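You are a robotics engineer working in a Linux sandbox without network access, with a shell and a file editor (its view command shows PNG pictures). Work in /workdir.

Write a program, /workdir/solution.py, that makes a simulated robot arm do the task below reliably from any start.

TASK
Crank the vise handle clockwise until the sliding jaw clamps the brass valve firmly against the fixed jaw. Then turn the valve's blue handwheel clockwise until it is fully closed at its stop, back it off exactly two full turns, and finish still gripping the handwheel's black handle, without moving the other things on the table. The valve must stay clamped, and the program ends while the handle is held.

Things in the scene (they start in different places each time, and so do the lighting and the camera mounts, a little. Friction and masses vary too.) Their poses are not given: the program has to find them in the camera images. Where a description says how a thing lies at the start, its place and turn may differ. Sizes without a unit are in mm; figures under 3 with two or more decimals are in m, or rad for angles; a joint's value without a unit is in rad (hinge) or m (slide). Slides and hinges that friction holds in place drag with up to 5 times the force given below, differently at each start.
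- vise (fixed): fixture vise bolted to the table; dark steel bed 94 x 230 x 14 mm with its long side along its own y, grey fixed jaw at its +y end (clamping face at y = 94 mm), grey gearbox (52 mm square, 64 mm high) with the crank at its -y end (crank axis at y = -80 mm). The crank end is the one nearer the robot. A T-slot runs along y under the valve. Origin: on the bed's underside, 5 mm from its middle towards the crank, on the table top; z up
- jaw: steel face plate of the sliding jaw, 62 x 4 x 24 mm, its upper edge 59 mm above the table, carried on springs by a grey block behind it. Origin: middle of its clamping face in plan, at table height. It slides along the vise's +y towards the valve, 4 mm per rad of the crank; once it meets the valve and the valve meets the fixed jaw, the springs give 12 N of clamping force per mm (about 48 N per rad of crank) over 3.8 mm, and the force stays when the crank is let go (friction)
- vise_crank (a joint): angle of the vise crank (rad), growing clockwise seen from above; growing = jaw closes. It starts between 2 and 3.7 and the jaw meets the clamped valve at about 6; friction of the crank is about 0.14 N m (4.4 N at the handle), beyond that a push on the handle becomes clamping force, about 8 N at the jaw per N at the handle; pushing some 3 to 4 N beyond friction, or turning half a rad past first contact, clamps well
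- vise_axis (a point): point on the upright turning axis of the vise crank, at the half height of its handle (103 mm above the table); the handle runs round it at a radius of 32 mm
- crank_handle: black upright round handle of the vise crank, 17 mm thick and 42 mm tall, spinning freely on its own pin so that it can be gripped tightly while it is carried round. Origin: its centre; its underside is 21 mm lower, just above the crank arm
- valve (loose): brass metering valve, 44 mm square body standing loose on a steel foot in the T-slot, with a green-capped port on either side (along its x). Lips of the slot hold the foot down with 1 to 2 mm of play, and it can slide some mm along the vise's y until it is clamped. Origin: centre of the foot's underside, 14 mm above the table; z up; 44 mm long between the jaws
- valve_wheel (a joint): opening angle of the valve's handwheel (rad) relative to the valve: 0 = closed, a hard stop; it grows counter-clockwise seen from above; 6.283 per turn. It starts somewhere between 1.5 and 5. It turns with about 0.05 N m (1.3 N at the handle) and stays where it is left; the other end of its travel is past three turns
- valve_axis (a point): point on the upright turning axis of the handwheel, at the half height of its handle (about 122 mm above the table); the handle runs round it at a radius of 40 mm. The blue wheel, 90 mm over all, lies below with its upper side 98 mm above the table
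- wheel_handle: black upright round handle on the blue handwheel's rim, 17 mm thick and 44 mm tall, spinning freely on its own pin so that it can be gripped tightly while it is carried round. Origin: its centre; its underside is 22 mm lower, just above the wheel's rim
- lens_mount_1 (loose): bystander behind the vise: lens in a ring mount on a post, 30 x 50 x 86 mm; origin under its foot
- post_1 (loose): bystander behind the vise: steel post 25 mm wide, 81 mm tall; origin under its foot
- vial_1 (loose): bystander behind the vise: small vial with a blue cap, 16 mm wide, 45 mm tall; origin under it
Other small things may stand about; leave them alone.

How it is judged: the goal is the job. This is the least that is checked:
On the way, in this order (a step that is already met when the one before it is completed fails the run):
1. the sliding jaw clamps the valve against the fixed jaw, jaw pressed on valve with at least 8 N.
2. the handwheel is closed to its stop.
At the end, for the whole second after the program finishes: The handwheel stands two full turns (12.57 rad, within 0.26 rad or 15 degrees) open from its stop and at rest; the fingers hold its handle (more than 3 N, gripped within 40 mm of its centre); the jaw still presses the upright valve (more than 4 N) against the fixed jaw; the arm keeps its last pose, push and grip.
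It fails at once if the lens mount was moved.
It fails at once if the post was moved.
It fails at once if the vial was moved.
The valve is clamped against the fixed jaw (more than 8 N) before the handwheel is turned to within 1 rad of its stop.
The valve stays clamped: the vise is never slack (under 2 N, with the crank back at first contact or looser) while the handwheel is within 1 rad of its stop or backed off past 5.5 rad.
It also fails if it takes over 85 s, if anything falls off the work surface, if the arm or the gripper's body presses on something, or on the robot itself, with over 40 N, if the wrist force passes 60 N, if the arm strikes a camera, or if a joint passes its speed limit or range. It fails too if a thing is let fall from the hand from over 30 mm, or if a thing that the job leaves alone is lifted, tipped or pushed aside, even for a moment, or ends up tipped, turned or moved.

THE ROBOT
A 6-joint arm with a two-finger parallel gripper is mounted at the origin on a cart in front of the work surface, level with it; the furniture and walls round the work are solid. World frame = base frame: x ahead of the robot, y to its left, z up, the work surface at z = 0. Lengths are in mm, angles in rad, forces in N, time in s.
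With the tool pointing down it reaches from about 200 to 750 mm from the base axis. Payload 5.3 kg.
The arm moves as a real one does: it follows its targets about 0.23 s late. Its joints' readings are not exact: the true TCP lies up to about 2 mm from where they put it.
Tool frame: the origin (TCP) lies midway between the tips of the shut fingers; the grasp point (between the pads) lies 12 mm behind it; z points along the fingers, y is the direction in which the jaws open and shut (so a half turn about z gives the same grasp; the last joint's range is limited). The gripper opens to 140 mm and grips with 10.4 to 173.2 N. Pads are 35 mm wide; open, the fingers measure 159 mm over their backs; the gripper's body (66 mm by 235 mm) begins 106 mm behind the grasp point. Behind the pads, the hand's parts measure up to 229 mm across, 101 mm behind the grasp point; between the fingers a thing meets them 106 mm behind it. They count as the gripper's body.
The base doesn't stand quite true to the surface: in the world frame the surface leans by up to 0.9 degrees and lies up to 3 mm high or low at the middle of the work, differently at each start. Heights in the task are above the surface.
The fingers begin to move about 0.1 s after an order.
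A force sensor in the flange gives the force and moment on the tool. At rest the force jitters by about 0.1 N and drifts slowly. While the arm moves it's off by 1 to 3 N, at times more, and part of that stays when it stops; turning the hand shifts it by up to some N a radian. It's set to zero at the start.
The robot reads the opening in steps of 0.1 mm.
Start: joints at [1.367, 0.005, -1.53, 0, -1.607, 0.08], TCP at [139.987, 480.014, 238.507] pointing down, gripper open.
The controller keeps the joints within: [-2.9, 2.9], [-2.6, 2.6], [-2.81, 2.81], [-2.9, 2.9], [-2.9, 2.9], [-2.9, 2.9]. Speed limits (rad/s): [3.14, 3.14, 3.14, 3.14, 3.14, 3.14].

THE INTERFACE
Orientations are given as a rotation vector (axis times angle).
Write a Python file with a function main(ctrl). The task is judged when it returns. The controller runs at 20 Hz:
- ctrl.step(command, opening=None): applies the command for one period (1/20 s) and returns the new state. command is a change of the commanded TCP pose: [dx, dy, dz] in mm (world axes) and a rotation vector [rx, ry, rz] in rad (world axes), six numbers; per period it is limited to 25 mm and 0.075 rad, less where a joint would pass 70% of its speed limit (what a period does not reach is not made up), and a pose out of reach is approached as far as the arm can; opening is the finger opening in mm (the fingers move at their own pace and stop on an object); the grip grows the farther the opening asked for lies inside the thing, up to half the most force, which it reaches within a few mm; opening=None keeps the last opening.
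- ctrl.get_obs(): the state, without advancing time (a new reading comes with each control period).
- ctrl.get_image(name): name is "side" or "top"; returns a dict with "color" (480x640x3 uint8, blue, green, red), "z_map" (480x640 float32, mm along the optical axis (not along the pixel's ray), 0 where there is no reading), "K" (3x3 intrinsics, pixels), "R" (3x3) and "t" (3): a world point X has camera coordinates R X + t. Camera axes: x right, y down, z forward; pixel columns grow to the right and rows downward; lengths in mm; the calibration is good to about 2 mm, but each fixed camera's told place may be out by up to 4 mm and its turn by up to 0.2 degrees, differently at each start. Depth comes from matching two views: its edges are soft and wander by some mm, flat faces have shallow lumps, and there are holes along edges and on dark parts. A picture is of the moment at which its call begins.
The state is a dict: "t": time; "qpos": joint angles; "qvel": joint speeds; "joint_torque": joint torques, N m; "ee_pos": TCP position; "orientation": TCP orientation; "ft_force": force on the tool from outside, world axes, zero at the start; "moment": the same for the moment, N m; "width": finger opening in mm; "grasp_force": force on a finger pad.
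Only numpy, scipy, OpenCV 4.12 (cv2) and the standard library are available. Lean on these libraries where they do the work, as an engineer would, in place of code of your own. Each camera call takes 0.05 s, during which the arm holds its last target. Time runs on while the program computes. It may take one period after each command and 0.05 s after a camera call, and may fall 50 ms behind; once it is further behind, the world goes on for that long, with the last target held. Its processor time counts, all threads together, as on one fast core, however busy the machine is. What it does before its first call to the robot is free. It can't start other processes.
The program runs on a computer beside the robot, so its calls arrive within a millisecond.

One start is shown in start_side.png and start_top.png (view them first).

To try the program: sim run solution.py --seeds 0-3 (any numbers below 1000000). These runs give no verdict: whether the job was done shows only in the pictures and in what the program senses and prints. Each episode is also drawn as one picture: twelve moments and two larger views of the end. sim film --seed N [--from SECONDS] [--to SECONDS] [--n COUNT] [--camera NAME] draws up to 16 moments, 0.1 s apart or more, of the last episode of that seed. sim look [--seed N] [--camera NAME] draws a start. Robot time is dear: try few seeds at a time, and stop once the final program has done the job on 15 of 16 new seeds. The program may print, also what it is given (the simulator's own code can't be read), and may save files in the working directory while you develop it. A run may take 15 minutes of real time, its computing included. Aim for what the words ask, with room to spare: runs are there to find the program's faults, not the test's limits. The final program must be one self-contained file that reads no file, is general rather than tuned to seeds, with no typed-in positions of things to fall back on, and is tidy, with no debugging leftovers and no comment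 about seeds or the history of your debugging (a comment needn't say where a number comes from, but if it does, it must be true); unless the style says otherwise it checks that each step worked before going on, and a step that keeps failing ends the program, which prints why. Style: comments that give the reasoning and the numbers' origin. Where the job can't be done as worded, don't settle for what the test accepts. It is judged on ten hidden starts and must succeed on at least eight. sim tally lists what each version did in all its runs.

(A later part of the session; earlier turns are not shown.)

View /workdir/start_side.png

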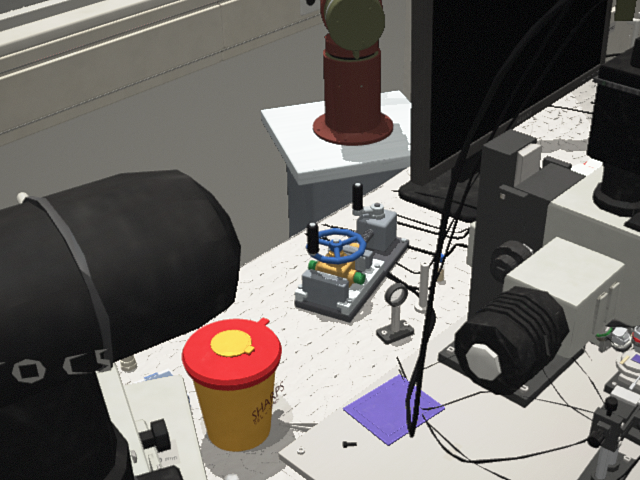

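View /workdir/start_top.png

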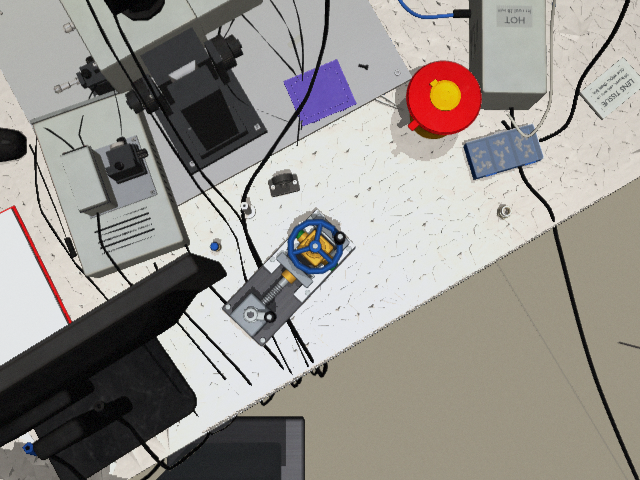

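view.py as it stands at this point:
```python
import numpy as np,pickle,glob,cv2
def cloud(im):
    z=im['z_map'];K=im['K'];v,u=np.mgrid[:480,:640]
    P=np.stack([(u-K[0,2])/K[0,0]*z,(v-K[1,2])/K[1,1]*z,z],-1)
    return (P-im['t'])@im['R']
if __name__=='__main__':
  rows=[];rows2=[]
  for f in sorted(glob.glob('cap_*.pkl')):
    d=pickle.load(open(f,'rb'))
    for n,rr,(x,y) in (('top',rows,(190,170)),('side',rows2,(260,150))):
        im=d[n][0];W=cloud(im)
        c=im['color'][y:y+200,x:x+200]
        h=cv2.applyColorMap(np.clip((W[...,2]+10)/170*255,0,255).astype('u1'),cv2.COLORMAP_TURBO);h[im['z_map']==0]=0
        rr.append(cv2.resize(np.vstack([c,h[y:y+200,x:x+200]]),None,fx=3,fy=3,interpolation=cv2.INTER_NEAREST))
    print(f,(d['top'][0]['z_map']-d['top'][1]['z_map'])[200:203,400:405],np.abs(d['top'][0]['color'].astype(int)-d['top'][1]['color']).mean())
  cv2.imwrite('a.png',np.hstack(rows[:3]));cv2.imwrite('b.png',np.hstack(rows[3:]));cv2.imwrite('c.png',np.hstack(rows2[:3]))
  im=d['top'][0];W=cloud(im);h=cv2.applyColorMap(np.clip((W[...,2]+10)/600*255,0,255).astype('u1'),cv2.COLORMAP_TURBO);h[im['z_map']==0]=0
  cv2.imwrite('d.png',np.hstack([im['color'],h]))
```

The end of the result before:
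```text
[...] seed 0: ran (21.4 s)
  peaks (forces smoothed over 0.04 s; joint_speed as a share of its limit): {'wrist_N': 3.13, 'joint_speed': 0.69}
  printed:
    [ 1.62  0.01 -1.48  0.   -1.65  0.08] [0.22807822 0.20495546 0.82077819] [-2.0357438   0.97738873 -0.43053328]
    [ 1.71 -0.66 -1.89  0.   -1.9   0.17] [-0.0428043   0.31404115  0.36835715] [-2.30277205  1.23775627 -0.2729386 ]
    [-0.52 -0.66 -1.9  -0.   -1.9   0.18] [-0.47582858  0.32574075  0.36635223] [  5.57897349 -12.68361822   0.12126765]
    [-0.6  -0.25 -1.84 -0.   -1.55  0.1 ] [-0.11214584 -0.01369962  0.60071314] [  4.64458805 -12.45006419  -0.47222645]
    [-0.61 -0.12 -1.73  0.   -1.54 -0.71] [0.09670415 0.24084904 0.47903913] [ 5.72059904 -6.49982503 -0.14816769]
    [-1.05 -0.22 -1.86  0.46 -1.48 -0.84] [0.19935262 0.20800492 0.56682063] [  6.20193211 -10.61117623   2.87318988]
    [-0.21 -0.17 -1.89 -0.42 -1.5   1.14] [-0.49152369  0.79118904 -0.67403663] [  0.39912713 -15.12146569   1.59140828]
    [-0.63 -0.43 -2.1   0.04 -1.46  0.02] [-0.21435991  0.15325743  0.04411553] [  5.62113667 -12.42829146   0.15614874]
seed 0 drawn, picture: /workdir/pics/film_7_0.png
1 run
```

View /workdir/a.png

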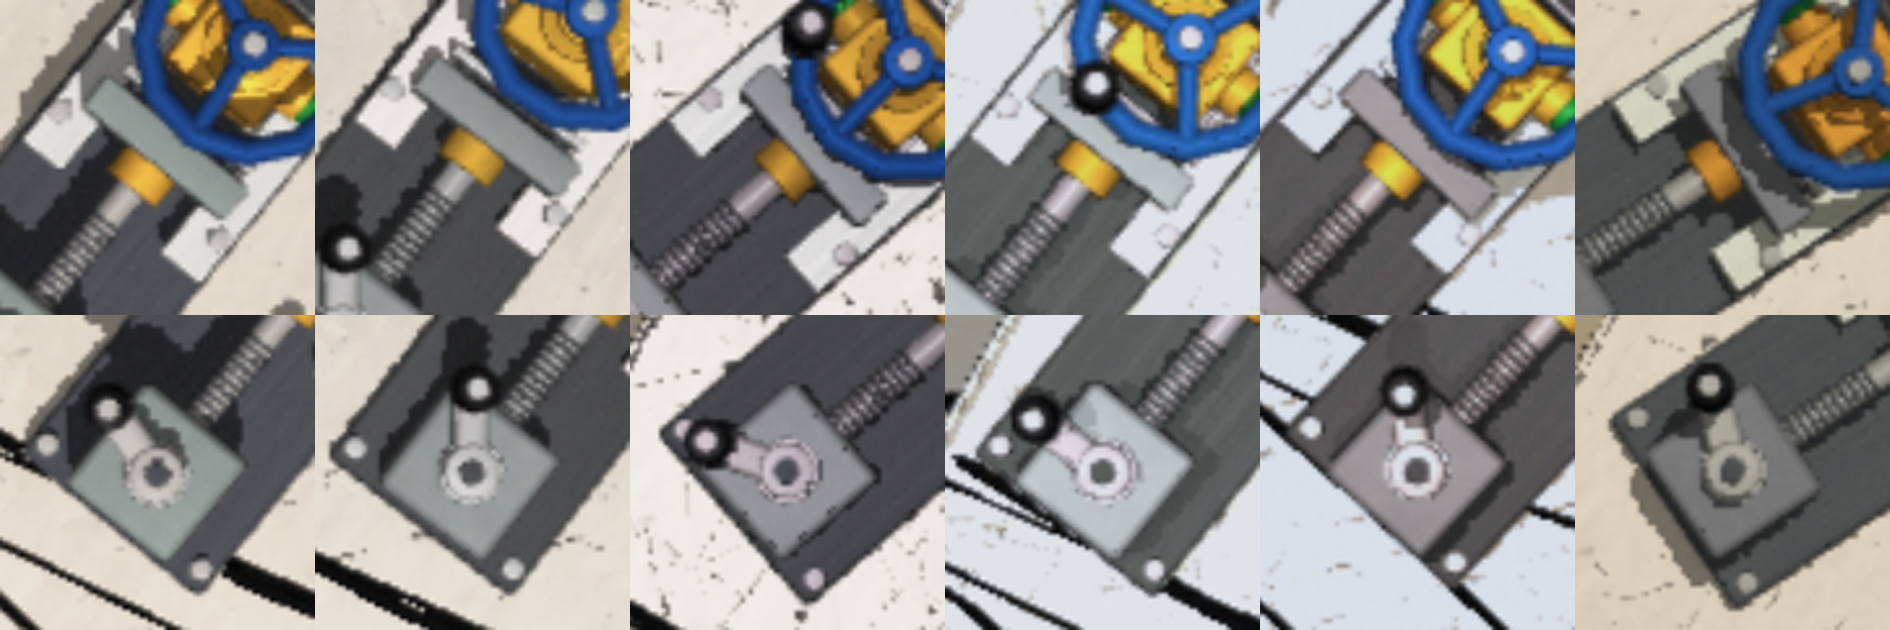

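```bash
cd /workdir; cat > k.py <<'E'
import pickle,numpy as np,cv2
from scipy.spatial.transform import Rotation as Rot
from scipy.optimize import least_squares
log,ims=pickle.load(open('ex1.pkl','rb'))
Q=np.array([o['qpos'] for o in log]);P=np.array([o['ee_pos'] for o in log]);Rr=Rot.from_rotvec([o['orientation'] for o in log])
import itertools
def frames(q,sg):
    R=Rot.identity(len(q));out=[]
    for a,s,i in zip('zyyzyz',sg,range(6)):
        R=R*Rot.from_euler(a,s*q[:,i]);out.append(R)
    return out
best=[]
for sg in itertools.product([1,-1],repeat=6):
    D=frames(Q,sg)[-1].inv()*Rr;best.append(((D*D[0].inv()).magnitude().max(),sg,D[0].as_rotvec()))
best.sort(key=lambda x:x[0]);print(best[:3]);sg=best[0][1]
F=[f.as_matrix() for f in frames(Q,sg)]
cols=[np.tile([0,0,1.],(len(Q),1)),F[0][:,:,0],F[0][:,:,1],F[1][:,:,0],F[1][:,:,2],F[2][:,:,0],F[2][:,:,2],F[3][:,:,1],F[4][:,:,0],F[4][:,:,2]]
A=np.stack([c.ravel() for c in cols],1);x=np.linalg.lstsq(A,P.ravel(),rcond=None)[0];print(x.round(1),np.abs(A@x-P.ravel()).max())
cv2.imwrite('a.png',np.vstack([np.hstack([ims[i][k]['color'] for i in (2,3,4)]) for k in (1,2)]))
for o in log[150:230:3]: print(round(o['t'],2),o['ft_force'].round(2),(o['ee_pos']-o['cp']).round(1))
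E
python3 k.py
```

View /workdir/a.png

View /workdir/pics/film_7_0.png

```text
[(np.float64(1.79862356775551e-15), (1, 1, -1, 1, -1, 1), array([ 9.24165938e-16, -3.16939613e-16, -3.14159265e+00])), (np.float64(0.5997328468640143), (1, -1, 1, -1, -1, -1), array([-3.13409354e+00, -1.87043685e-05, -1.09199024e-01])), (np.float64(0.6525925899404447), (1, -1, 1, -1, 1, 1), array([ 2.90464001e-03, -2.33471382e-04,  3.14157937e+00]))]
[252.1  -0.   14.8   0.  397.5   0.  496.6 -54.8   0.  428.9] 4.511946372076636e-12
7.75 [  4.95 -12.21  -0.02] [ 9.7 12.3  0.4]
7.9 [  5.41 -11.65   0.16] [5.4 6.3 0.5]
8.05 [  5.59 -11.86  -0.8 ] [2.1 2.2 0.6]
8.2 [  5.3  -11.84  -0.04] [0.8 0.8 0.6]
8.35 [  4.8  -13.08   0.63] [0.1 0.1 0.3]
8.5 [  5.58 -12.68   0.12] [-0.5  0.3  0.4]
8.75 [  5.46 -12.78  -0.15] [-2.6  2.   2. ]
8.9 [  5.19 -12.99   0.54] [-8.6  6.6  6.4]
9.05 [  3.5  -13.25  -0.13] [-12.7  10.2  10.2]
9.2 [  4.8  -13.45  -0.12] [-15.5  12.9  12.5]
9.35 [  5.78 -12.49  -0.61] [-18.   15.1  14.4]
9.5 [  4.3  -12.19  -0.06] [-19.8  16.7  15.7]
9.65 [  5.44 -14.2    0.59] [-21.5  18.   15.3]
9.8 [  5.07 -12.27   0.22] [-22.7  18.8  13.7]
9.95 [  4.46 -12.43  -0.8 ] [-21.9  18.1  13.2]
10.1 [  5.84 -12.5    0.39] [-20.   16.5  12.2]
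10.25 [  3.66 -12.4   -0.03] [-16.4  13.6  11.4]
10.4 [ 4.820e+00 -1.195e+01  1.000e-02] [-12.2  10.2   9.3]
10.55 [  5.34 -12.93   0.32] [-7.4  6.1  6. ]
10.7 [  6.01 -13.01   0.49] [-2.7  2.2  2.4]
10.85 [  4.53 -12.65   0.07] [-0.8  0.6  1.1]
11.0 [  5.1  -12.31  -0.59] [-0.3  0.1  0.7]
11.15 [  4.57 -12.48  -0.65] [-0.1 -0.   0.6]
11.4 [  4.27 -12.64  -0.28] [-0.6  0.3  0.6]
11.55 [  4.68 -11.99  -0.48] [-2.5  2.   0.5]
11.7 [  4.87 -12.69  -0.07] [-4.7  3.8  0.5]
11.85 [  4.78 -12.58  -0.03] [-6.5  5.3  0.6]
```

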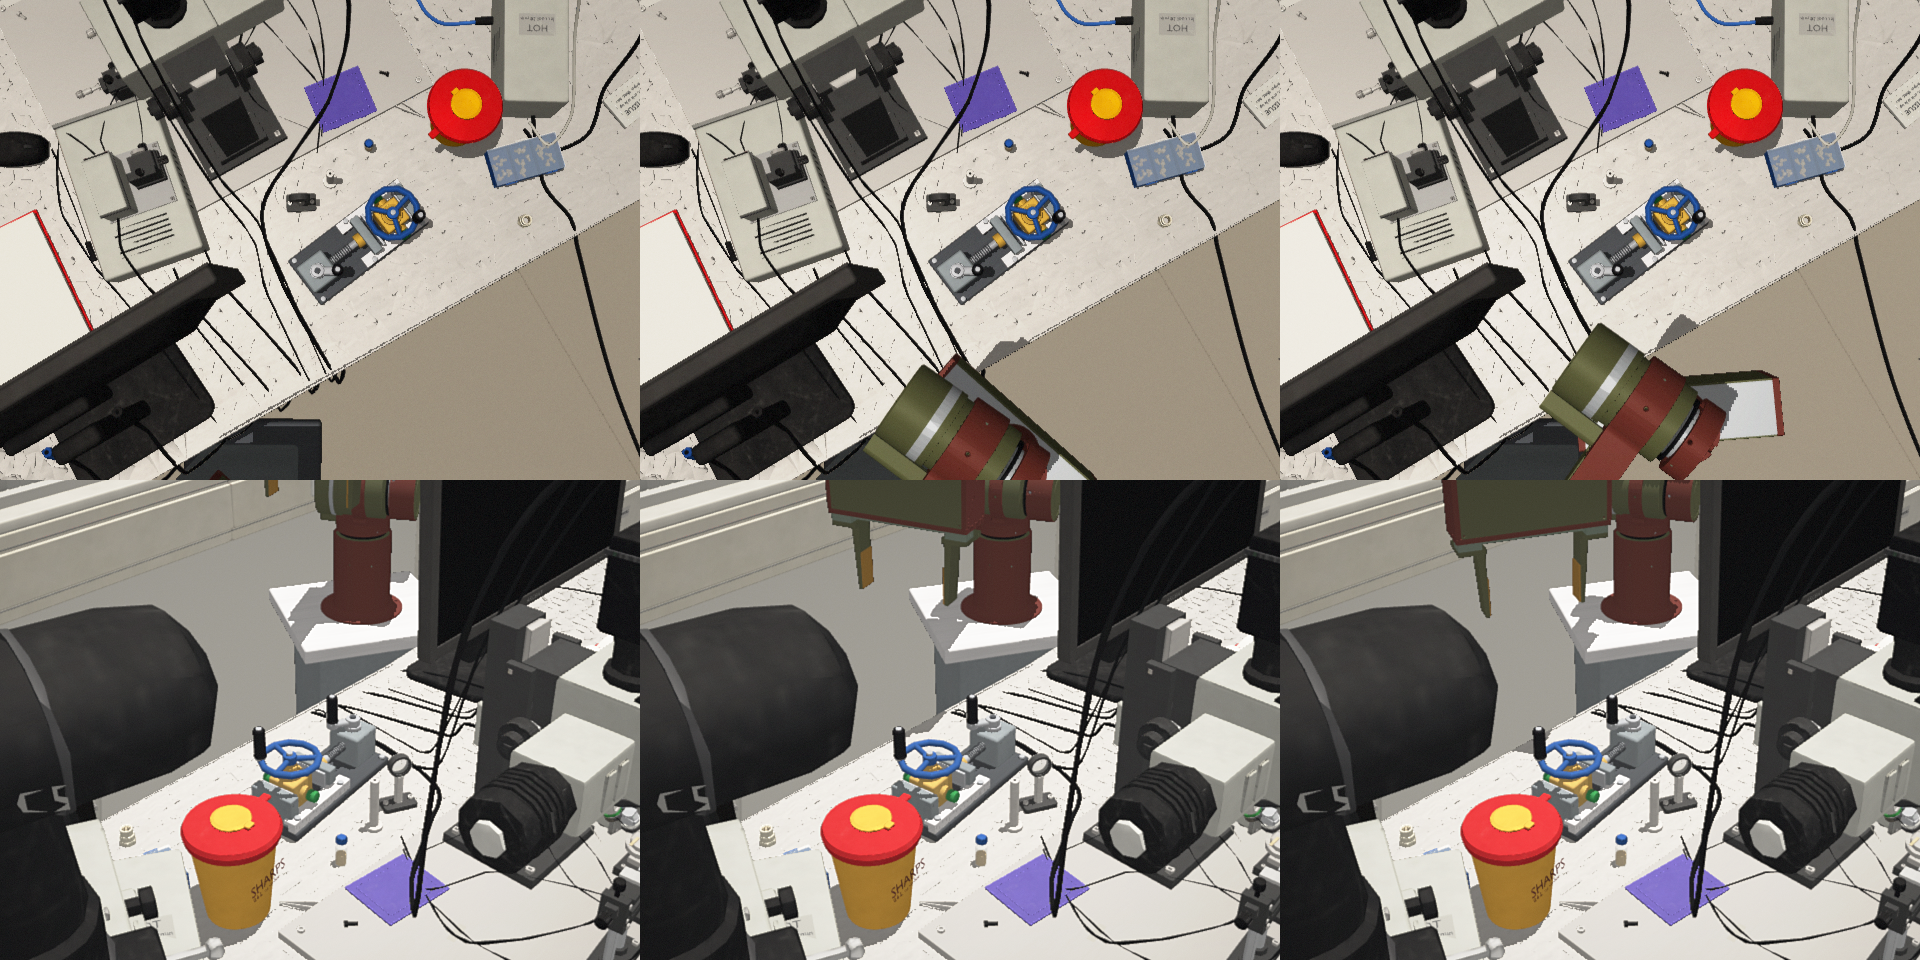

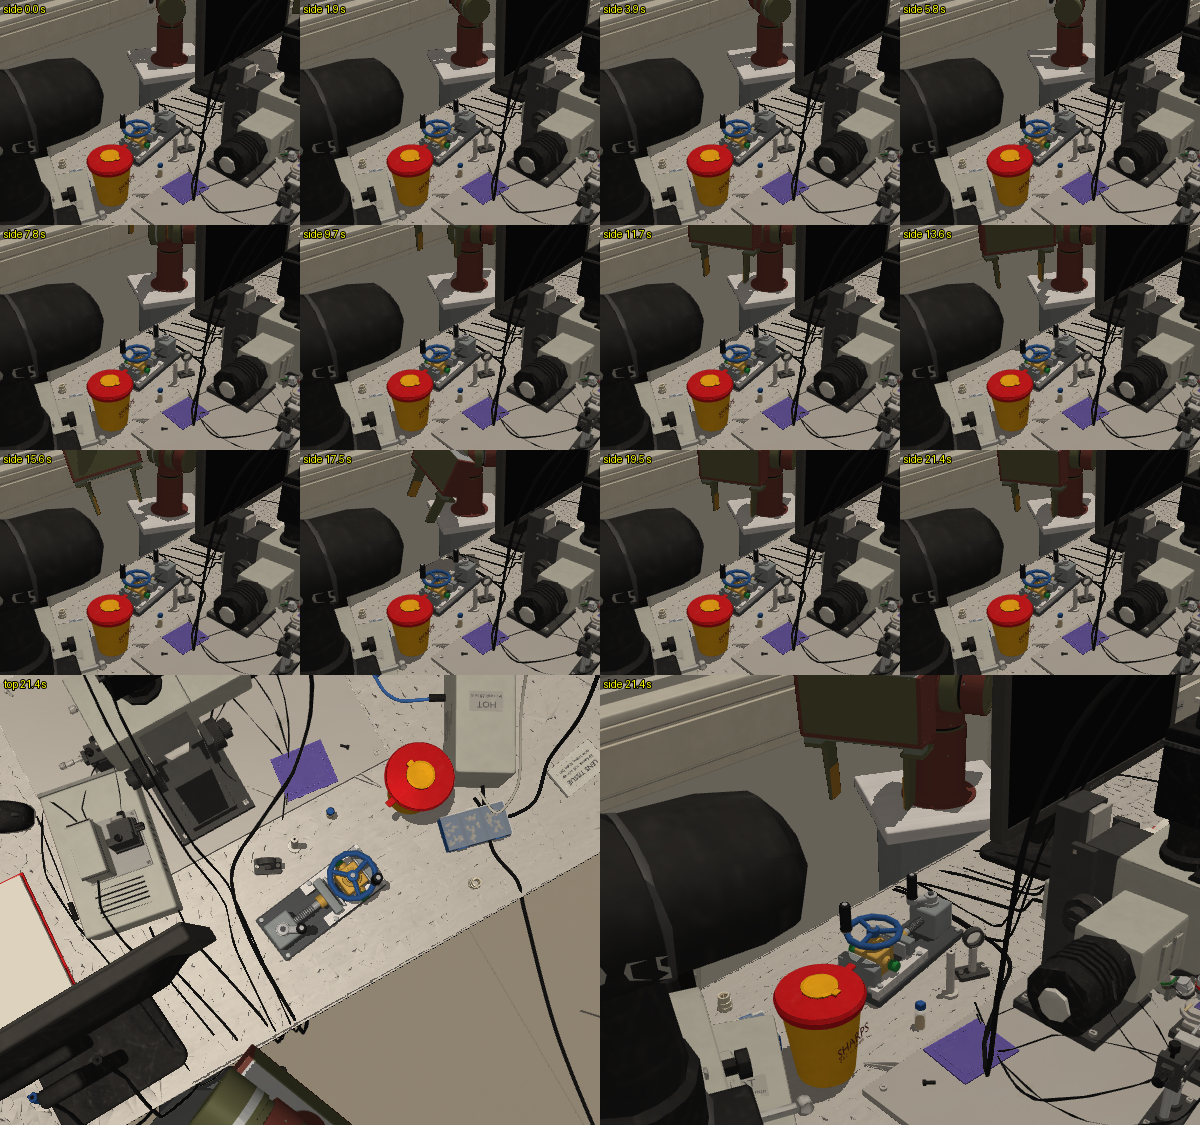

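```bash
cd /workdir; cat > k2.py <<'E'
from view import *
from scipy.spatial.transform import Rotation as Rot
log,ims=pickle.load(open('ex1.pkl','rb'))
I=np.zeros((900,1500,3),'u1')
for o,top,side in ims[3:7]:
  R=Rot.identity()
  for a,s,q in zip('zyyzy',(1,1,-1,1,-1),o['qpos']): R=R*Rot.from_euler(a,s*q)
  R=R.as_matrix();w=o['ee_pos']-428.9*R[:,2]
  for im,col in((top,(0,255,0)),(side,(0,128,255))):
    z=im['z_map'];good=(cv2.dilate(z,np.ones((3,3)))-cv2.erode(z,np.ones((3,3))))<25
    L=(cloud(im)[good&(z>0)]-w)@R
    L=L[(abs(L[:,0])<240)&(abs(L[:,1])<200)&(L[:,2]>-100)&(L[:,2]<440)]
    for k,(a,b) in enumerate(((1,0),(1,2),(0,2))): I[(300+L[:,b]).astype(int),(250+500*k+L[:,a]).astype(int)]=col
for x in range(0,1500,50):cv2.line(I,(x,0),(x,900),(255,255,255) if x%500==250 else (70,70,70))
for x in range(0,900,50):cv2.line(I,(0,x),(1500,x),(255,255,255) if x==300 else (70,70,70))
cv2.imwrite('a.png',I)
E
python3 k2.py
```

View /workdir/a.png

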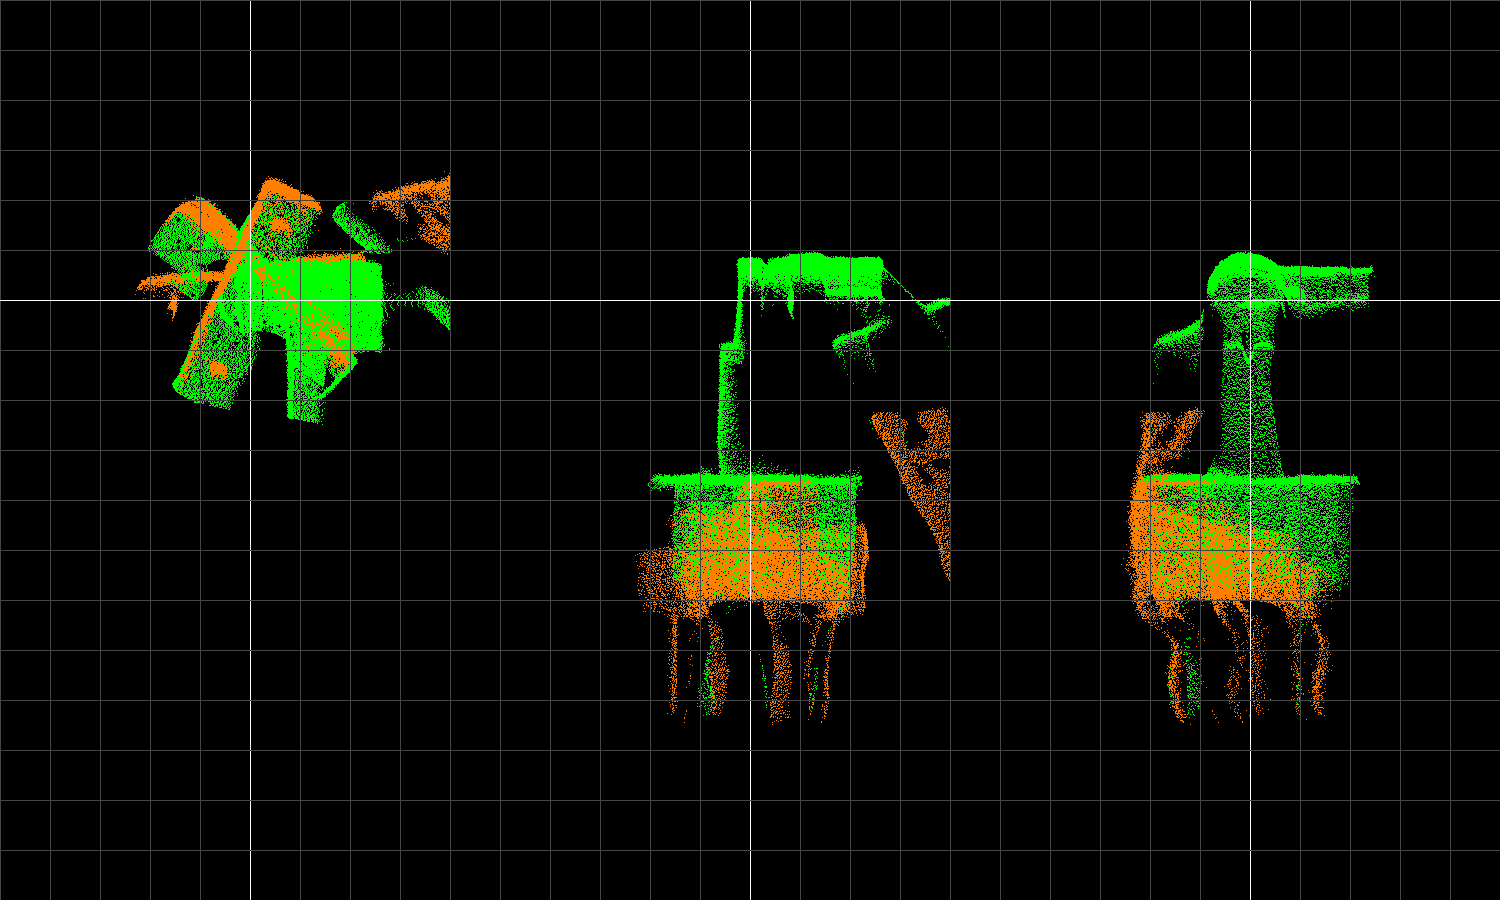

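```bash
cd /workdir; cat > solution.py <<'E'
"""Clamp the valve in the vise, close its handwheel and open it two turns.

The top camera finds the two axes and their handles. Both handles spin on their
pins, so the hand grips one and carries it round without turning itself. While
it does, the wrist force corrects the circle's centre and tells when the jaw
clamps or the wheel meets its stop. Units: mm, rad, N, s. Bearings grow
counter-clockwise seen from above.
"""
from dataclasses import dataclass

import cv2
import numpy as np
from scipy.spatial.transform import Rotation

DT = 0.05                   # control period
TURN = 2 * np.pi
UP = np.array([0.0, 0.0, 1.0])
CW, CCW = -1, 1

# Sizes from the task description.
CRANK_RADIUS, CRANK_TOP = 32.0, 124.0   # top: handle's centre 103 + half of 42
WHEEL_RADIUS, WHEEL_TOP = 40.0, 144.0   # top: handle's centre 122 + half of 44
HANDLE_WIDTH = 17.0
AXES_APART = 152.0          # when clamped: 80 to the origin + 94 to the jaw - 44 / 2
CRANK_CONTACT = 6.0         # crank angle at which the jaw meets the clamped valve
GRASP_BACK = 12.0           # grasp point behind the TCP

# Heights at which the other features are looked for; the camera is nearly
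# overhead, so 5 mm of error here moves a feature by under 1 mm.
RIM_Z, HUB_Z, COLLAR_Z = 95.0, 84.0, 45.0

GRIP_DEPTH = 12.0
OPEN = 45.0                 # 14 mm to spare on either side; camera and arm err by up to 8
HOVER = 45.0
YIELD = 0.25                # mm/s given per N

class Failure(Exception):
    """A step did not work; the message says why."""


def unit(angle):
    return np.array([np.cos(angle), np.sin(angle), 0.0])


def bearing(vector):
    return np.arctan2(vector[1], vector[0])


def wrap(angle):
    return (angle + np.pi) % TURN - np.pi


# ---------------------------------------------------------------- seeing

class TopView:
    """Some frames of the top camera, averaged against the noise."""

    def __init__(self, ctrl, count=4):
        frames = [ctrl.get_image("top") for _ in range(count)]
        self.K, self.R, self.t = (np.asarray(frames[0][key], float) for key in "KRt")
        self.color = sum(f["color"].astype(np.float32) for f in frames) / count
        readings = sum((f["z_map"] > 0).astype(np.float32) for f in frames)
        self.depth = sum(f["z_map"] for f in frames) / np.maximum(readings, 1)

    def plan(self, centre, half, z):
        """The picture laid on the level plane at height z: 1 mm a pixel, indexed [y, x]."""
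        corner = np.array([centre[0] - half, centre[1] - half, z])
        to_pixels = self.K @ np.column_stack([self.R[:, :2], self.R @ corner + self.t])
        return cv2.warpPerspective(self.color, to_pixels, (2 * half + 1, 2 * half + 1),
                                   flags=cv2.INTER_LINEAR | cv2.WARP_INVERSE_MAP)

    def cloud(self):
        """World points of every fourth pixel (some 6 mm apart), without lone outliers."""
        depth = cv2.medianBlur(self.depth.astype(np.float32), 3)[::4, ::4]
        rows, cols = np.nonzero(depth)
        rays = np.column_stack([4 * cols, 4 * rows, np.ones_like(rows)]) @ np.linalg.inv(self.K).T
        return (rays * depth[rows, cols, None] - self.t) @ self.R


def radii(half):
    """Distance of each pixel of a square picture from its middle."""
    return np.hypot(*np.mgrid[-half:half + 1, -half:half + 1])


def ring(inner, outer):
    distance = radii(int(outer))
    return ((distance >= inner) & (distance <= outer)).astype(np.uint8)


def ring_mean(picture, inner, outer):
    kernel = ring(inner, outer)
    return cv2.filter2D(picture, -1, kernel / kernel.sum())


def blue_minus_red(color):
    """Positive on blue, negative on brass; a ratio, so that it holds in any brightness."""
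    blue, _, red = cv2.split(color)
    return (blue - red) / (blue + red + 20)


def log_grey(color):
    """On a log scale a contrast does not depend on the lighting."""
    return np.log(color.mean(axis=2) + 10)


def best_spot(score, centre, near, far, least, name):
    """Where the score peaks between near and far from the plan's centre."""
    half = len(score) // 2
    distance = radii(half)
    score = np.where((distance >= near) & (distance <= far), score, -np.inf)
    row, col = np.unravel_index(score.argmax(), score.shape)
    if score[row, col] < least:
        raise Failure(f"cannot see the {name} (score {score[row, col]:.2f}, needs {least})")
    return np.array([centre[0] + col - half, centre[1] + row - half, 0.0])


def find_wheel_axis(view):
    """A blue ring of 35 to 45 mm radius with no blue round it, anywhere in the arm's reach."""
    base = np.zeros(3)
    blue = np.clip((blue_minus_red(view.plan(base, 750, RIM_Z)) - 0.15) / 0.2, 0, 1)
    score = ring_mean(blue, 36, 44) - ring_mean(blue, 47, 52)
    return best_spot(score, base, 200, 750, 0.5, "handwheel")


def find_crank_axis(view, wheel_axis):
    """The crank's hub: a bright ring about a dark socket."""
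    # The screw's brass collar shows just outside the wheel's rim and points the way.
    brass = np.clip((-blue_minus_red(view.plan(wheel_axis, 100, COLLAR_Z)) - 0.25) / 0.2, 0, 1)
    collar = best_spot(ring_mean(brass, 0, 11), wheel_axis, 50, 85, 0.25, "screw's collar")
    guess = wheel_axis + AXES_APART * unit(bearing(collar - wheel_axis))
    grey = cv2.GaussianBlur(log_grey(view.plan(guess, 40, HUB_Z)), (0, 0), 1)
    # The ring's darkest point counts too, or any bright edge would pass for it.
    bright = (cv2.erode(grey, ring(6.4, 7.6)) + ring_mean(grey, 6, 8)) / 2
    return best_spot(bright - ring_mean(grey, 0, 3), guess, 0, 22, 0.25, "crank's hub")


def find_handle(view, axis, radius, top, name):
    """From above a handle is a black ring about the bright end of its pin."""
    grey = log_grey(view.plan(axis, 65, top))
    score = (ring_mean(grey, 0, 3) + ring_mean(grey, 10, 13)) / 2 - ring_mean(grey, 5.5, 8)
    return best_spot(score, axis, radius - 4, radius + 4, 0.6, name)


@dataclass
class Knob:
    """A handle on its circle, as the camera sees it."""
    name: str
    axis: np.ndarray
    handle: np.ndarray
    radius: float
    top: float

    @property
    def bearing(self):
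        return bearing(self.handle - self.axis)

    def grasp_point(self, handle):
        return handle + (self.top - GRIP_DEPTH) * UP


def look(ctrl):
    """Returns the view, the crank and the wheel. A dubious picture is taken again."""
    for tries_left in (2, 1, 0):
        view = TopView(ctrl)
        try:
            wheel_axis = find_wheel_axis(view)
            crank_axis = find_crank_axis(view, wheel_axis)
            knobs = [Knob(name, axis, find_handle(view, axis, radius, top, name), radius, top)
                     for name, axis, radius, top in (
                         ("crank handle", crank_axis, CRANK_RADIUS, CRANK_TOP),
                         ("wheel handle", wheel_axis, WHEEL_RADIUS, WHEEL_TOP))]
            return view, *knobs
        except Failure:
            if not tries_left:
                raise


def joint_angles(crank, wheel):
    """The crank's and the wheel's angles as the task counts them, modulo a turn."""
    zero = bearing(wheel.axis - crank.axis) + np.pi / 2
    return (zero - crank.bearing) % TURN, (wheel.bearing - zero) % TURN


# ---------------------------------------------------------------- keeping clear

def hand_rotation(heading, lean=0.0):
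    """Tool down with its x along the heading, then leant back from it about the
    jaws' direction, which leaves the pads upright like the handles."""
    return Rotation.from_euler("ZYX", [heading, -lean, np.pi])


def arm_balls(tcp, rotation):
    """Centres of balls of 50 mm radius that stand for hand, wrist and forearm."""
    _, jaws, ahead = rotation.as_matrix().T
    wrist = tcp - 429 * ahead
    outward = unit(bearing(wrist))
    left = np.cross(outward, ahead)
    left /= np.linalg.norm(left)
    return np.array(
        [tcp - back * ahead + side * jaws for back in (140, 225) for side in (-95, -32, 32, 95)]
        + [tcp - back * ahead for back in (290, 360)]
        + [wrist + side * left for side in (0, 55, 110)]
        + [wrist + 55 * left - back * outward for back in (70, 140, 210)])


def choose_rotation(cloud, knob):
    """The hand's rotation that keeps the arm clear all round the knob's circle."""
    tall = cloud[(cloud[:, 2] > knob.top) & (np.linalg.norm(cloud[:, :2] - knob.axis[:2], axis=1) < 400)]
    tall = tall[np.argsort(-tall[:, 2])]
    tall = tall[np.unique(np.round(tall[:, :2] / 10), axis=0, return_index=True)[1]]
    options = []
    for lean in (0.0, 0.15, 0.3, 0.4):
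        for yaw in np.linspace(-0.3, 1.2, 6) if False else np.linspace(-1.2, 1.2, 9):
            rotation = hand_rotation(bearing(knob.axis) + yaw, lean)
            tcp = knob.grasp_point(knob.axis) + rotation.apply([0, 0, GRASP_BACK])
            offset = arm_balls(tcp, rotation)[:, None] - tall
            across = np.maximum(np.hypot(offset[..., 0], offset[..., 1]) - knob.radius, 0)
            gap = np.hypot(across, np.maximum(offset[..., 2], 0)).min(initial=np.inf) - 50
            options.append((min(gap, 45) - 30 * lean - 3 * abs(yaw), gap, rotation, lean, yaw))
    _, gap, rotation, lean, yaw = max(options, key=lambda option: option[0])
    print(f"{knob.name}: lean {lean:.2f}, yaw {yaw:.2f}, clearance {gap:.0f} mm")
    if gap < 0:
        raise Failure(f"no room for the arm at the {knob.name}")
    return rotation


# ---------------------------------------------------------------- moving

class Arm:
    """Keeps the commanded pose and the force sensor's zero."""

    def __init__(self, ctrl):
        self.ctrl = ctrl
        self.obs = ctrl.get_obs()
        self.zero = np.zeros(3)
        self.take_measured_pose()

    @property
    def tcp(self):
        return np.asarray(self.obs["ee_pos"], float)

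    @property
    def force(self):
        return self.obs["ft_force"] - self.zero

    def take_measured_pose(self):
        self.target = self.tcp
        self.rotation = Rotation.from_rotvec(self.obs["orientation"])

    def step(self, target, rotation=None, opening=None):
        rotation = self.rotation if rotation is None else rotation
        turn = (rotation * self.rotation.inv()).as_rotvec()
        self.obs = self.ctrl.step(np.r_[target - self.target, turn], opening)
        self.target, self.rotation = target, rotation

    def wait(self, seconds, opening=None):
        """Holds still; returns the mean force meanwhile."""
        forces = []
        for _ in range(round(seconds / DT)):
            self.step(self.target, opening=opening)
            forces.append(self.force)
        return np.mean(forces, axis=0)

    def tare(self):
        self.zero = self.zero + self.wait(0.3)

    def move(self, target, rotation=None, speed=300.0, bump=12.0):
        rotation = self.rotation if rotation is None else rotation
        start, end = (np.array([bearing(p), np.hypot(*p[:2]), p[2]]) for p in (self.target, target))
        first = self.rotation
        swing = end[0] - start[0]
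        twist = (Rotation.from_rotvec(-swing * UP) * rotation * first.inv()).as_rotvec()
        length = np.linalg.norm((end - start) * [max(start[1], end[1]), 1, 1])
        seconds = max(length / speed, (abs(swing) + np.linalg.norm(twist)) / 0.75, 0.4)
        usual = self.force
        for s in np.linspace(0, 1, int(seconds / DT) + 2)[1:]:
            s = s * s * (3 - 2 * s)
            azimuth, reach, z = start + s * (end - start)
            self.step(reach * unit(azimuth) + z * UP,
                      Rotation.from_rotvec(s * swing * UP) * Rotation.from_rotvec(s * twist) * first)
            if np.linalg.norm(self.force - usual) > bump:
                self.step(self.tcp)
                raise Failure(f"touched something near {self.tcp.round()}")
            usual = usual + 0.1 * (self.force - usual)

    def settle(self):
        self.wait(0.45)
        error = np.linalg.norm(self.tcp - self.target)
        if error > 3:
            raise Failure(f"the arm stopped {error:.0f} mm from its target")


def leave_start(arm, heading):
    reach, azimuth = np.hypot(*arm.target[:2]), bearing(arm.target) + 0.25
    arm.move(reach * unit(azimuth) + (arm.target[2] + 20) * UP, hand_rotation(azimuth))
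    arm.wait(DT, OPEN)
    arm.move(230 * unit(azimuth) + 320 * UP, hand_rotation(azimuth))
    arm.move(230 * unit(heading) + 320 * UP, hand_rotation(heading))


def standby_point(heading):
    return 350 * unit(heading) + 210 * UP


def grip(arm, knob, rotation):
    tcp = knob.grasp_point(knob.handle) + rotation.apply([0, 0, GRASP_BACK])
    arm.move(tcp + HOVER * UP, rotation, speed=200)
    arm.settle()
    arm.move(tcp, speed=45, bump=6)
    arm.settle()
    arm.tare()
    jaws = rotation.apply([0, 1, 0])
    opening = HANDLE_WIDTH + 16
    for _ in range(100):
        push = arm.force @ jaws
        if abs(push) < 3:
            opening -= 0.6
        arm.step(arm.target + 2 * YIELD * DT * push * jaws, opening=opening)
        if opening < HANDLE_WIDTH - 6:
            break
    for _ in range(10):
        arm.step(arm.target + YIELD * DT * arm.force)
    print(f"grip {knob.name}: t {arm.obs['t']:.1f} width {arm.obs['width']:.1f} force {arm.obs['grasp_force']:.1f} shift {(arm.tcp - tcp).round(1)} F {arm.force.round(1)}")
    if not holding(arm):
        raise Failure(f"missed the {knob.name}")


def holding(arm):
    return arm.obs["grasp_force"] > 10 and abs(arm.obs["width"] - HANDLE_WIDTH) < 3


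def release(arm):
    arm.wait(0.6, OPEN)
    arm.move(arm.target + (HOVER + 20) * UP, speed=100)


class Circle:
    """Carries a gripped handle round its axis."""

    def __init__(self, arm, knob):
        self.arm, self.knob = arm, knob
        self.asked = self.bearing = knob.bearing
        self.centre = arm.target - knob.radius * unit(knob.bearing)

    def step(self, rate):
        arm = self.arm
        outward = unit(self.bearing)
        self.centre = self.centre + YIELD * DT * ((arm.force @ outward) * outward + arm.force[2] * UP)
        self.asked += rate * DT
        arm.step(self.centre + self.knob.radius * unit(self.asked))
        self.bearing += wrap(bearing(arm.tcp - self.centre) - self.bearing)
        if np.linalg.norm(arm.force) > 45:
            arm.step(arm.tcp)
            raise Failure(f"the {self.knob.name} is jammed")
        if not holding(arm):
            raise Failure(f"lost the {self.knob.name}")

    @property
    def load(self):
        """The force that resists clockwise turning."""
        return self.arm.force @ unit(self.bearing + np.pi / 2)

    def relax(self, seconds=0.8):
        for _ in range(round(seconds / DT)):
            self.step(YIELD * self.load / self.knob.radius)


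def clamp(arm, crank, start_angle):
    circle = Circle(arm, crank)
    loads = []
    rate = 0
    for _ in range(400):
        angle = start_angle + crank.bearing - circle.bearing
        if angle > 6.8 or (angle > 5.7 and circle.load > np.median(loads) + 12):
            break
        rate += np.clip((0.7 if angle < 5.2 else 0.3) - rate, -0.05, 0.05)
        circle.step(CW * rate)
        loads.append(circle.load)
        TRACE.append((0, arm.obs['t'], angle, circle.load, *arm.force, *circle.centre, circle.asked - circle.bearing))
    circle.relax()


def close_and_back_off(arm, wheel, start_angle):
    circle = Circle(arm, wheel)
    loads = []
    rate = 0
    for _ in range(500):
        angle = start_angle + circle.bearing - wheel.bearing
        if len(loads) > 20 and circle.load > np.median(loads) + 7:
            break
        rate += np.clip((0.7 if angle > 0.6 else 0.12) - rate, -0.05, 0.05)
        circle.step(CW * rate)
        loads.append(circle.load)
        TRACE.append((1, arm.obs['t'], angle, circle.load, *arm.force, *circle.centre, circle.asked - circle.bearing))
    stop = circle.bearing
    goal = stop + 2 * TURN
    rate = 0
    while goal - circle.asked > 1e-3:
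        rate = min(rate + 0.05, 0.9, 2 * (goal - circle.asked) + 0.02)
        circle.step(rate)
        TRACE.append((2, arm.obs['t'], start_angle + circle.bearing - wheel.bearing, circle.load, *arm.force, *circle.centre, circle.asked - circle.bearing))
    arm.wait(0.4)
    circle.relax()
    print('end', circle.bearing - stop, arm.force, arm.obs['t'])

TRACE = []

def run(ctrl):
    view, crank, wheel = look(ctrl)
    cloud = view.cloud()
    crank_rotation, wheel_rotation = choose_rotation(cloud, crank), choose_rotation(cloud, wheel)
    print(crank, wheel, joint_angles(crank, wheel))
    heading = bearing(wheel.axis) - 0.15
    arm = Arm(ctrl)
    leave_start(arm, heading)
    arm.move(standby_point(heading), crank_rotation)
    grip(arm, crank, crank_rotation)
    clamp(arm, crank, joint_angles(crank, wheel)[0])
    release(arm)
    arm.move(standby_point(heading), wheel_rotation)
    arm.settle()
    _, crank, wheel = look(ctrl)
    print(crank, wheel, joint_angles(crank, wheel), np.linalg.norm(crank.axis - wheel.axis))
    grip(arm, wheel, wheel_rotation)
    close_and_back_off(arm, wheel, joint_angles(crank, wheel)[1])


def main(ctrl):
    try:
        run(ctrl)
    except Failure as failure:
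        print(f"stopped: {failure}")
E
cat > t2.py <<'E'
import pickle,glob,time,numpy as np
from solution import *
class C:
    def __init__(s,d): s.d=d;s.i=0
    def get_image(s,n): s.i+=1;return s.d[n][s.i%3]
for f in sorted(glob.glob('cap_*.pkl')):
    c=C(pickle.load(open(f,'rb')));t=time.process_time()
    v,a,b=look(c);t1=time.process_time();print(a.axis,b.axis,joint_angles(a,b));cl=v.cloud();choose_rotation(cl,a);choose_rotation(cl,b);print(t1-t,time.process_time()-t1)
E
python3 t2.py
cat > wrap.txt <<'E'

_main = main
def main(ctrl):
    import pickle
    log=[];ims=[]
    class W:
        def get_obs(s): return ctrl.get_obs()
        def get_image(s,n):
            i=ctrl.get_image(n);ims.append(i);return i
        def step(s,c,opening=None):
            o=ctrl.step(c,opening);log.append(dict(o,cmd=np.array(c),opening=opening));return o
    try: _main(W())
    finally:
        key=int(abs(ims[0]['t'][0])*1000);print('log',key)
        pickle.dump((log,ims,globals().get('TRACE'),ctrl.get_image('side'),ctrl.get_image('top')),open(f'/workdir/log_{key}.pkl','wb'))
E
```

```text
[ 464.34263727 -174.07151863    0.        ] [ 558. -290.    0.] (np.float64(2.8635365994393105), np.float64(4.599585274138292))
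crank handle: lean 0.40, yaw 1.20, clearance 53 mm
wheel handle: lean 0.15, yaw 1.20, clearance 55 mm
0.36405546999999994 0.020868295999999953
[ 527.32396435 -184.52115366    0.        ] [ 619. -304.    0.] (np.float64(2.2252773715354106), np.float64(3.83110908759029))
crank handle: lean 0.40, yaw 1.20, clearance 26 mm
wheel handle: lean 0.15, yaw 0.90, clearance 50 mm
0.18588594300000016 0.022555743999999933
[ 462.28656157 -244.02117476    0.        ] [ 574. -341.    0.] (np.float64(3.63493410955589), np.float64(2.5070214027069806))
crank handle: lean 0.15, yaw 1.20, clearance 46 mm
wheel handle: lean 0.00, yaw 0.00, clearance 51 mm
0.18302800900000005 0.016410161000000034
[ 422.73268599 -199.55955555    0.        ] [ 515. -315.    0.] (np.float64(3.097054245544956), np.float64(1.9481549477664835))
crank handle: lean 0.30, yaw 0.90, clearance 53 mm
wheel handle: lean 0.00, yaw 0.00, clearance 59 mm
0.1801113729999999 0.015727781999999912
[ 438.51105667 -121.75020492    0.        ] [ 538. -230.    0.] (np.float64(2.4644184421068425), np.float64(4.557140896627446))
crank handle: lean 0.40, yaw 1.20, clearance 29 mm
wheel handle: lean 0.40, yaw 1.20, clearance 36 mm
0.1830387120000001 0.022163643999999927
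[ 464.52835526 -246.68557017    0.        ] [ 588. -329.    0.] (np.float64(2.806144325820287), np.float64(4.938662342412325))
crank handle: lean 0.15, yaw 1.20, clearance 48 mm
wheel handle: lean 0.00, yaw 0.00, clearance 45 mm
0.18473243799999994 0.017002831000000107
```

```bash
cd /workdir; sed -i 's/np.linspace(-0.3, 1.2, 6) if False else np.linspace(-1.2, 1.2, 9)/np.linspace(-1.8, 1.8, 13)/' solution.py
python3 - <<'E'
s=open('solution.py').read()
s=s.replace("""    arm.move(standby_point(heading), wheel_rotation)
    arm.settle()
    _, crank, wheel = look(ctrl)
""","""    arm.move(standby_point(heading))
    arm.move(280 * unit(heading) + 210 * UP, hand_rotation(heading))
    _, crank, wheel = look(ctrl)
    arm.move(standby_point(heading), wheel_rotation)
""")
open('solution.py','w').write(s)
E
python3 t2.py | grep lean; cat solution.py wrap.txt > dev.py; sim run dev.py --seeds 0
```

```text
crank handle: lean 0.30, yaw 1.50, clearance 45 mm
wheel handle: lean 0.15, yaw 1.20, clearance 55 mm
crank handle: lean 0.30, yaw 1.80, clearance 53 mm
wheel handle: lean 0.15, yaw 0.90, clearance 50 mm
crank handle: lean 0.15, yaw 1.20, clearance 46 mm
wheel handle: lean 0.00, yaw -0.00, clearance 51 mm
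crank handle: lean 0.30, yaw 0.90, clearance 53 mm
wheel handle: lean 0.00, yaw -0.00, clearance 59 mm
crank handle: lean 0.40, yaw 1.20, clearance 29 mm
wheel handle: lean 0.30, yaw 1.50, clearance 55 mm
crank handle: lean 0.15, yaw 1.20, clearance 48 mm
wheel handle: lean 0.00, yaw -0.00, clearance 45 mm
seed 0: ran (65.89 s, 0.49 s of it while the program computed)
  peaks (forces smoothed over 0.04 s; joint_speed as a share of its limit): {'wrist_N': 28.8, 'joint_speed': 0.42}
  printed:
    crank handle: lean 0.30, yaw 1.80, clearance 52 mm
    wheel handle: lean 0.15, yaw 0.90, clearance 50 mm
    Knob(name='crank handle', axis=array([ 527.32396435, -184.52115366,    0.        ]), handle=array([ 527.32396435, -216.52115366,    0.        ]), radius=32.0, top=124.0) Knob(name='wheel handle', axis=array([ 619., -304.,    0.]), handle=array([ 610., -343.,    0.]), radius=40.0, top=144.0) (np.float64(2.2252773715354106), np.float64(3.83110908759029))
    grip crank handle: t 13.9 width 15.9 force 86.6 shift [-0.8  0.7 -0.3] F [-0.7 -2.9  8.9]
    Knob(name='crank handle', axis=array([ 527.8, -184.4,    0. ]), handle=array([ 558.8, -180.4,    0. ]), radius=32.0, top=124.0) Knob(name='wheel handle', axis=array([ 620., -305.,    0.]), handle=array([ 611., -344.,    0.]), radius=40.0, top=144.0) (np.float64(0.5244002810319517), np.float64(3.8328666236130573)) 151.80645572570356
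    grip wheel handle: t 39.0 width 15.7 force 86.6 shift [ 0.1  1.1 -0. ] F [-1.9  2.8 21.2]
    end 12.59753390056743 [ 4.46483586 -3.26643844 -2.71317852] 64.4917
    log 215581
seed 0 drawn, picture: /workdir/pics/film_8_0.png
1 run
```

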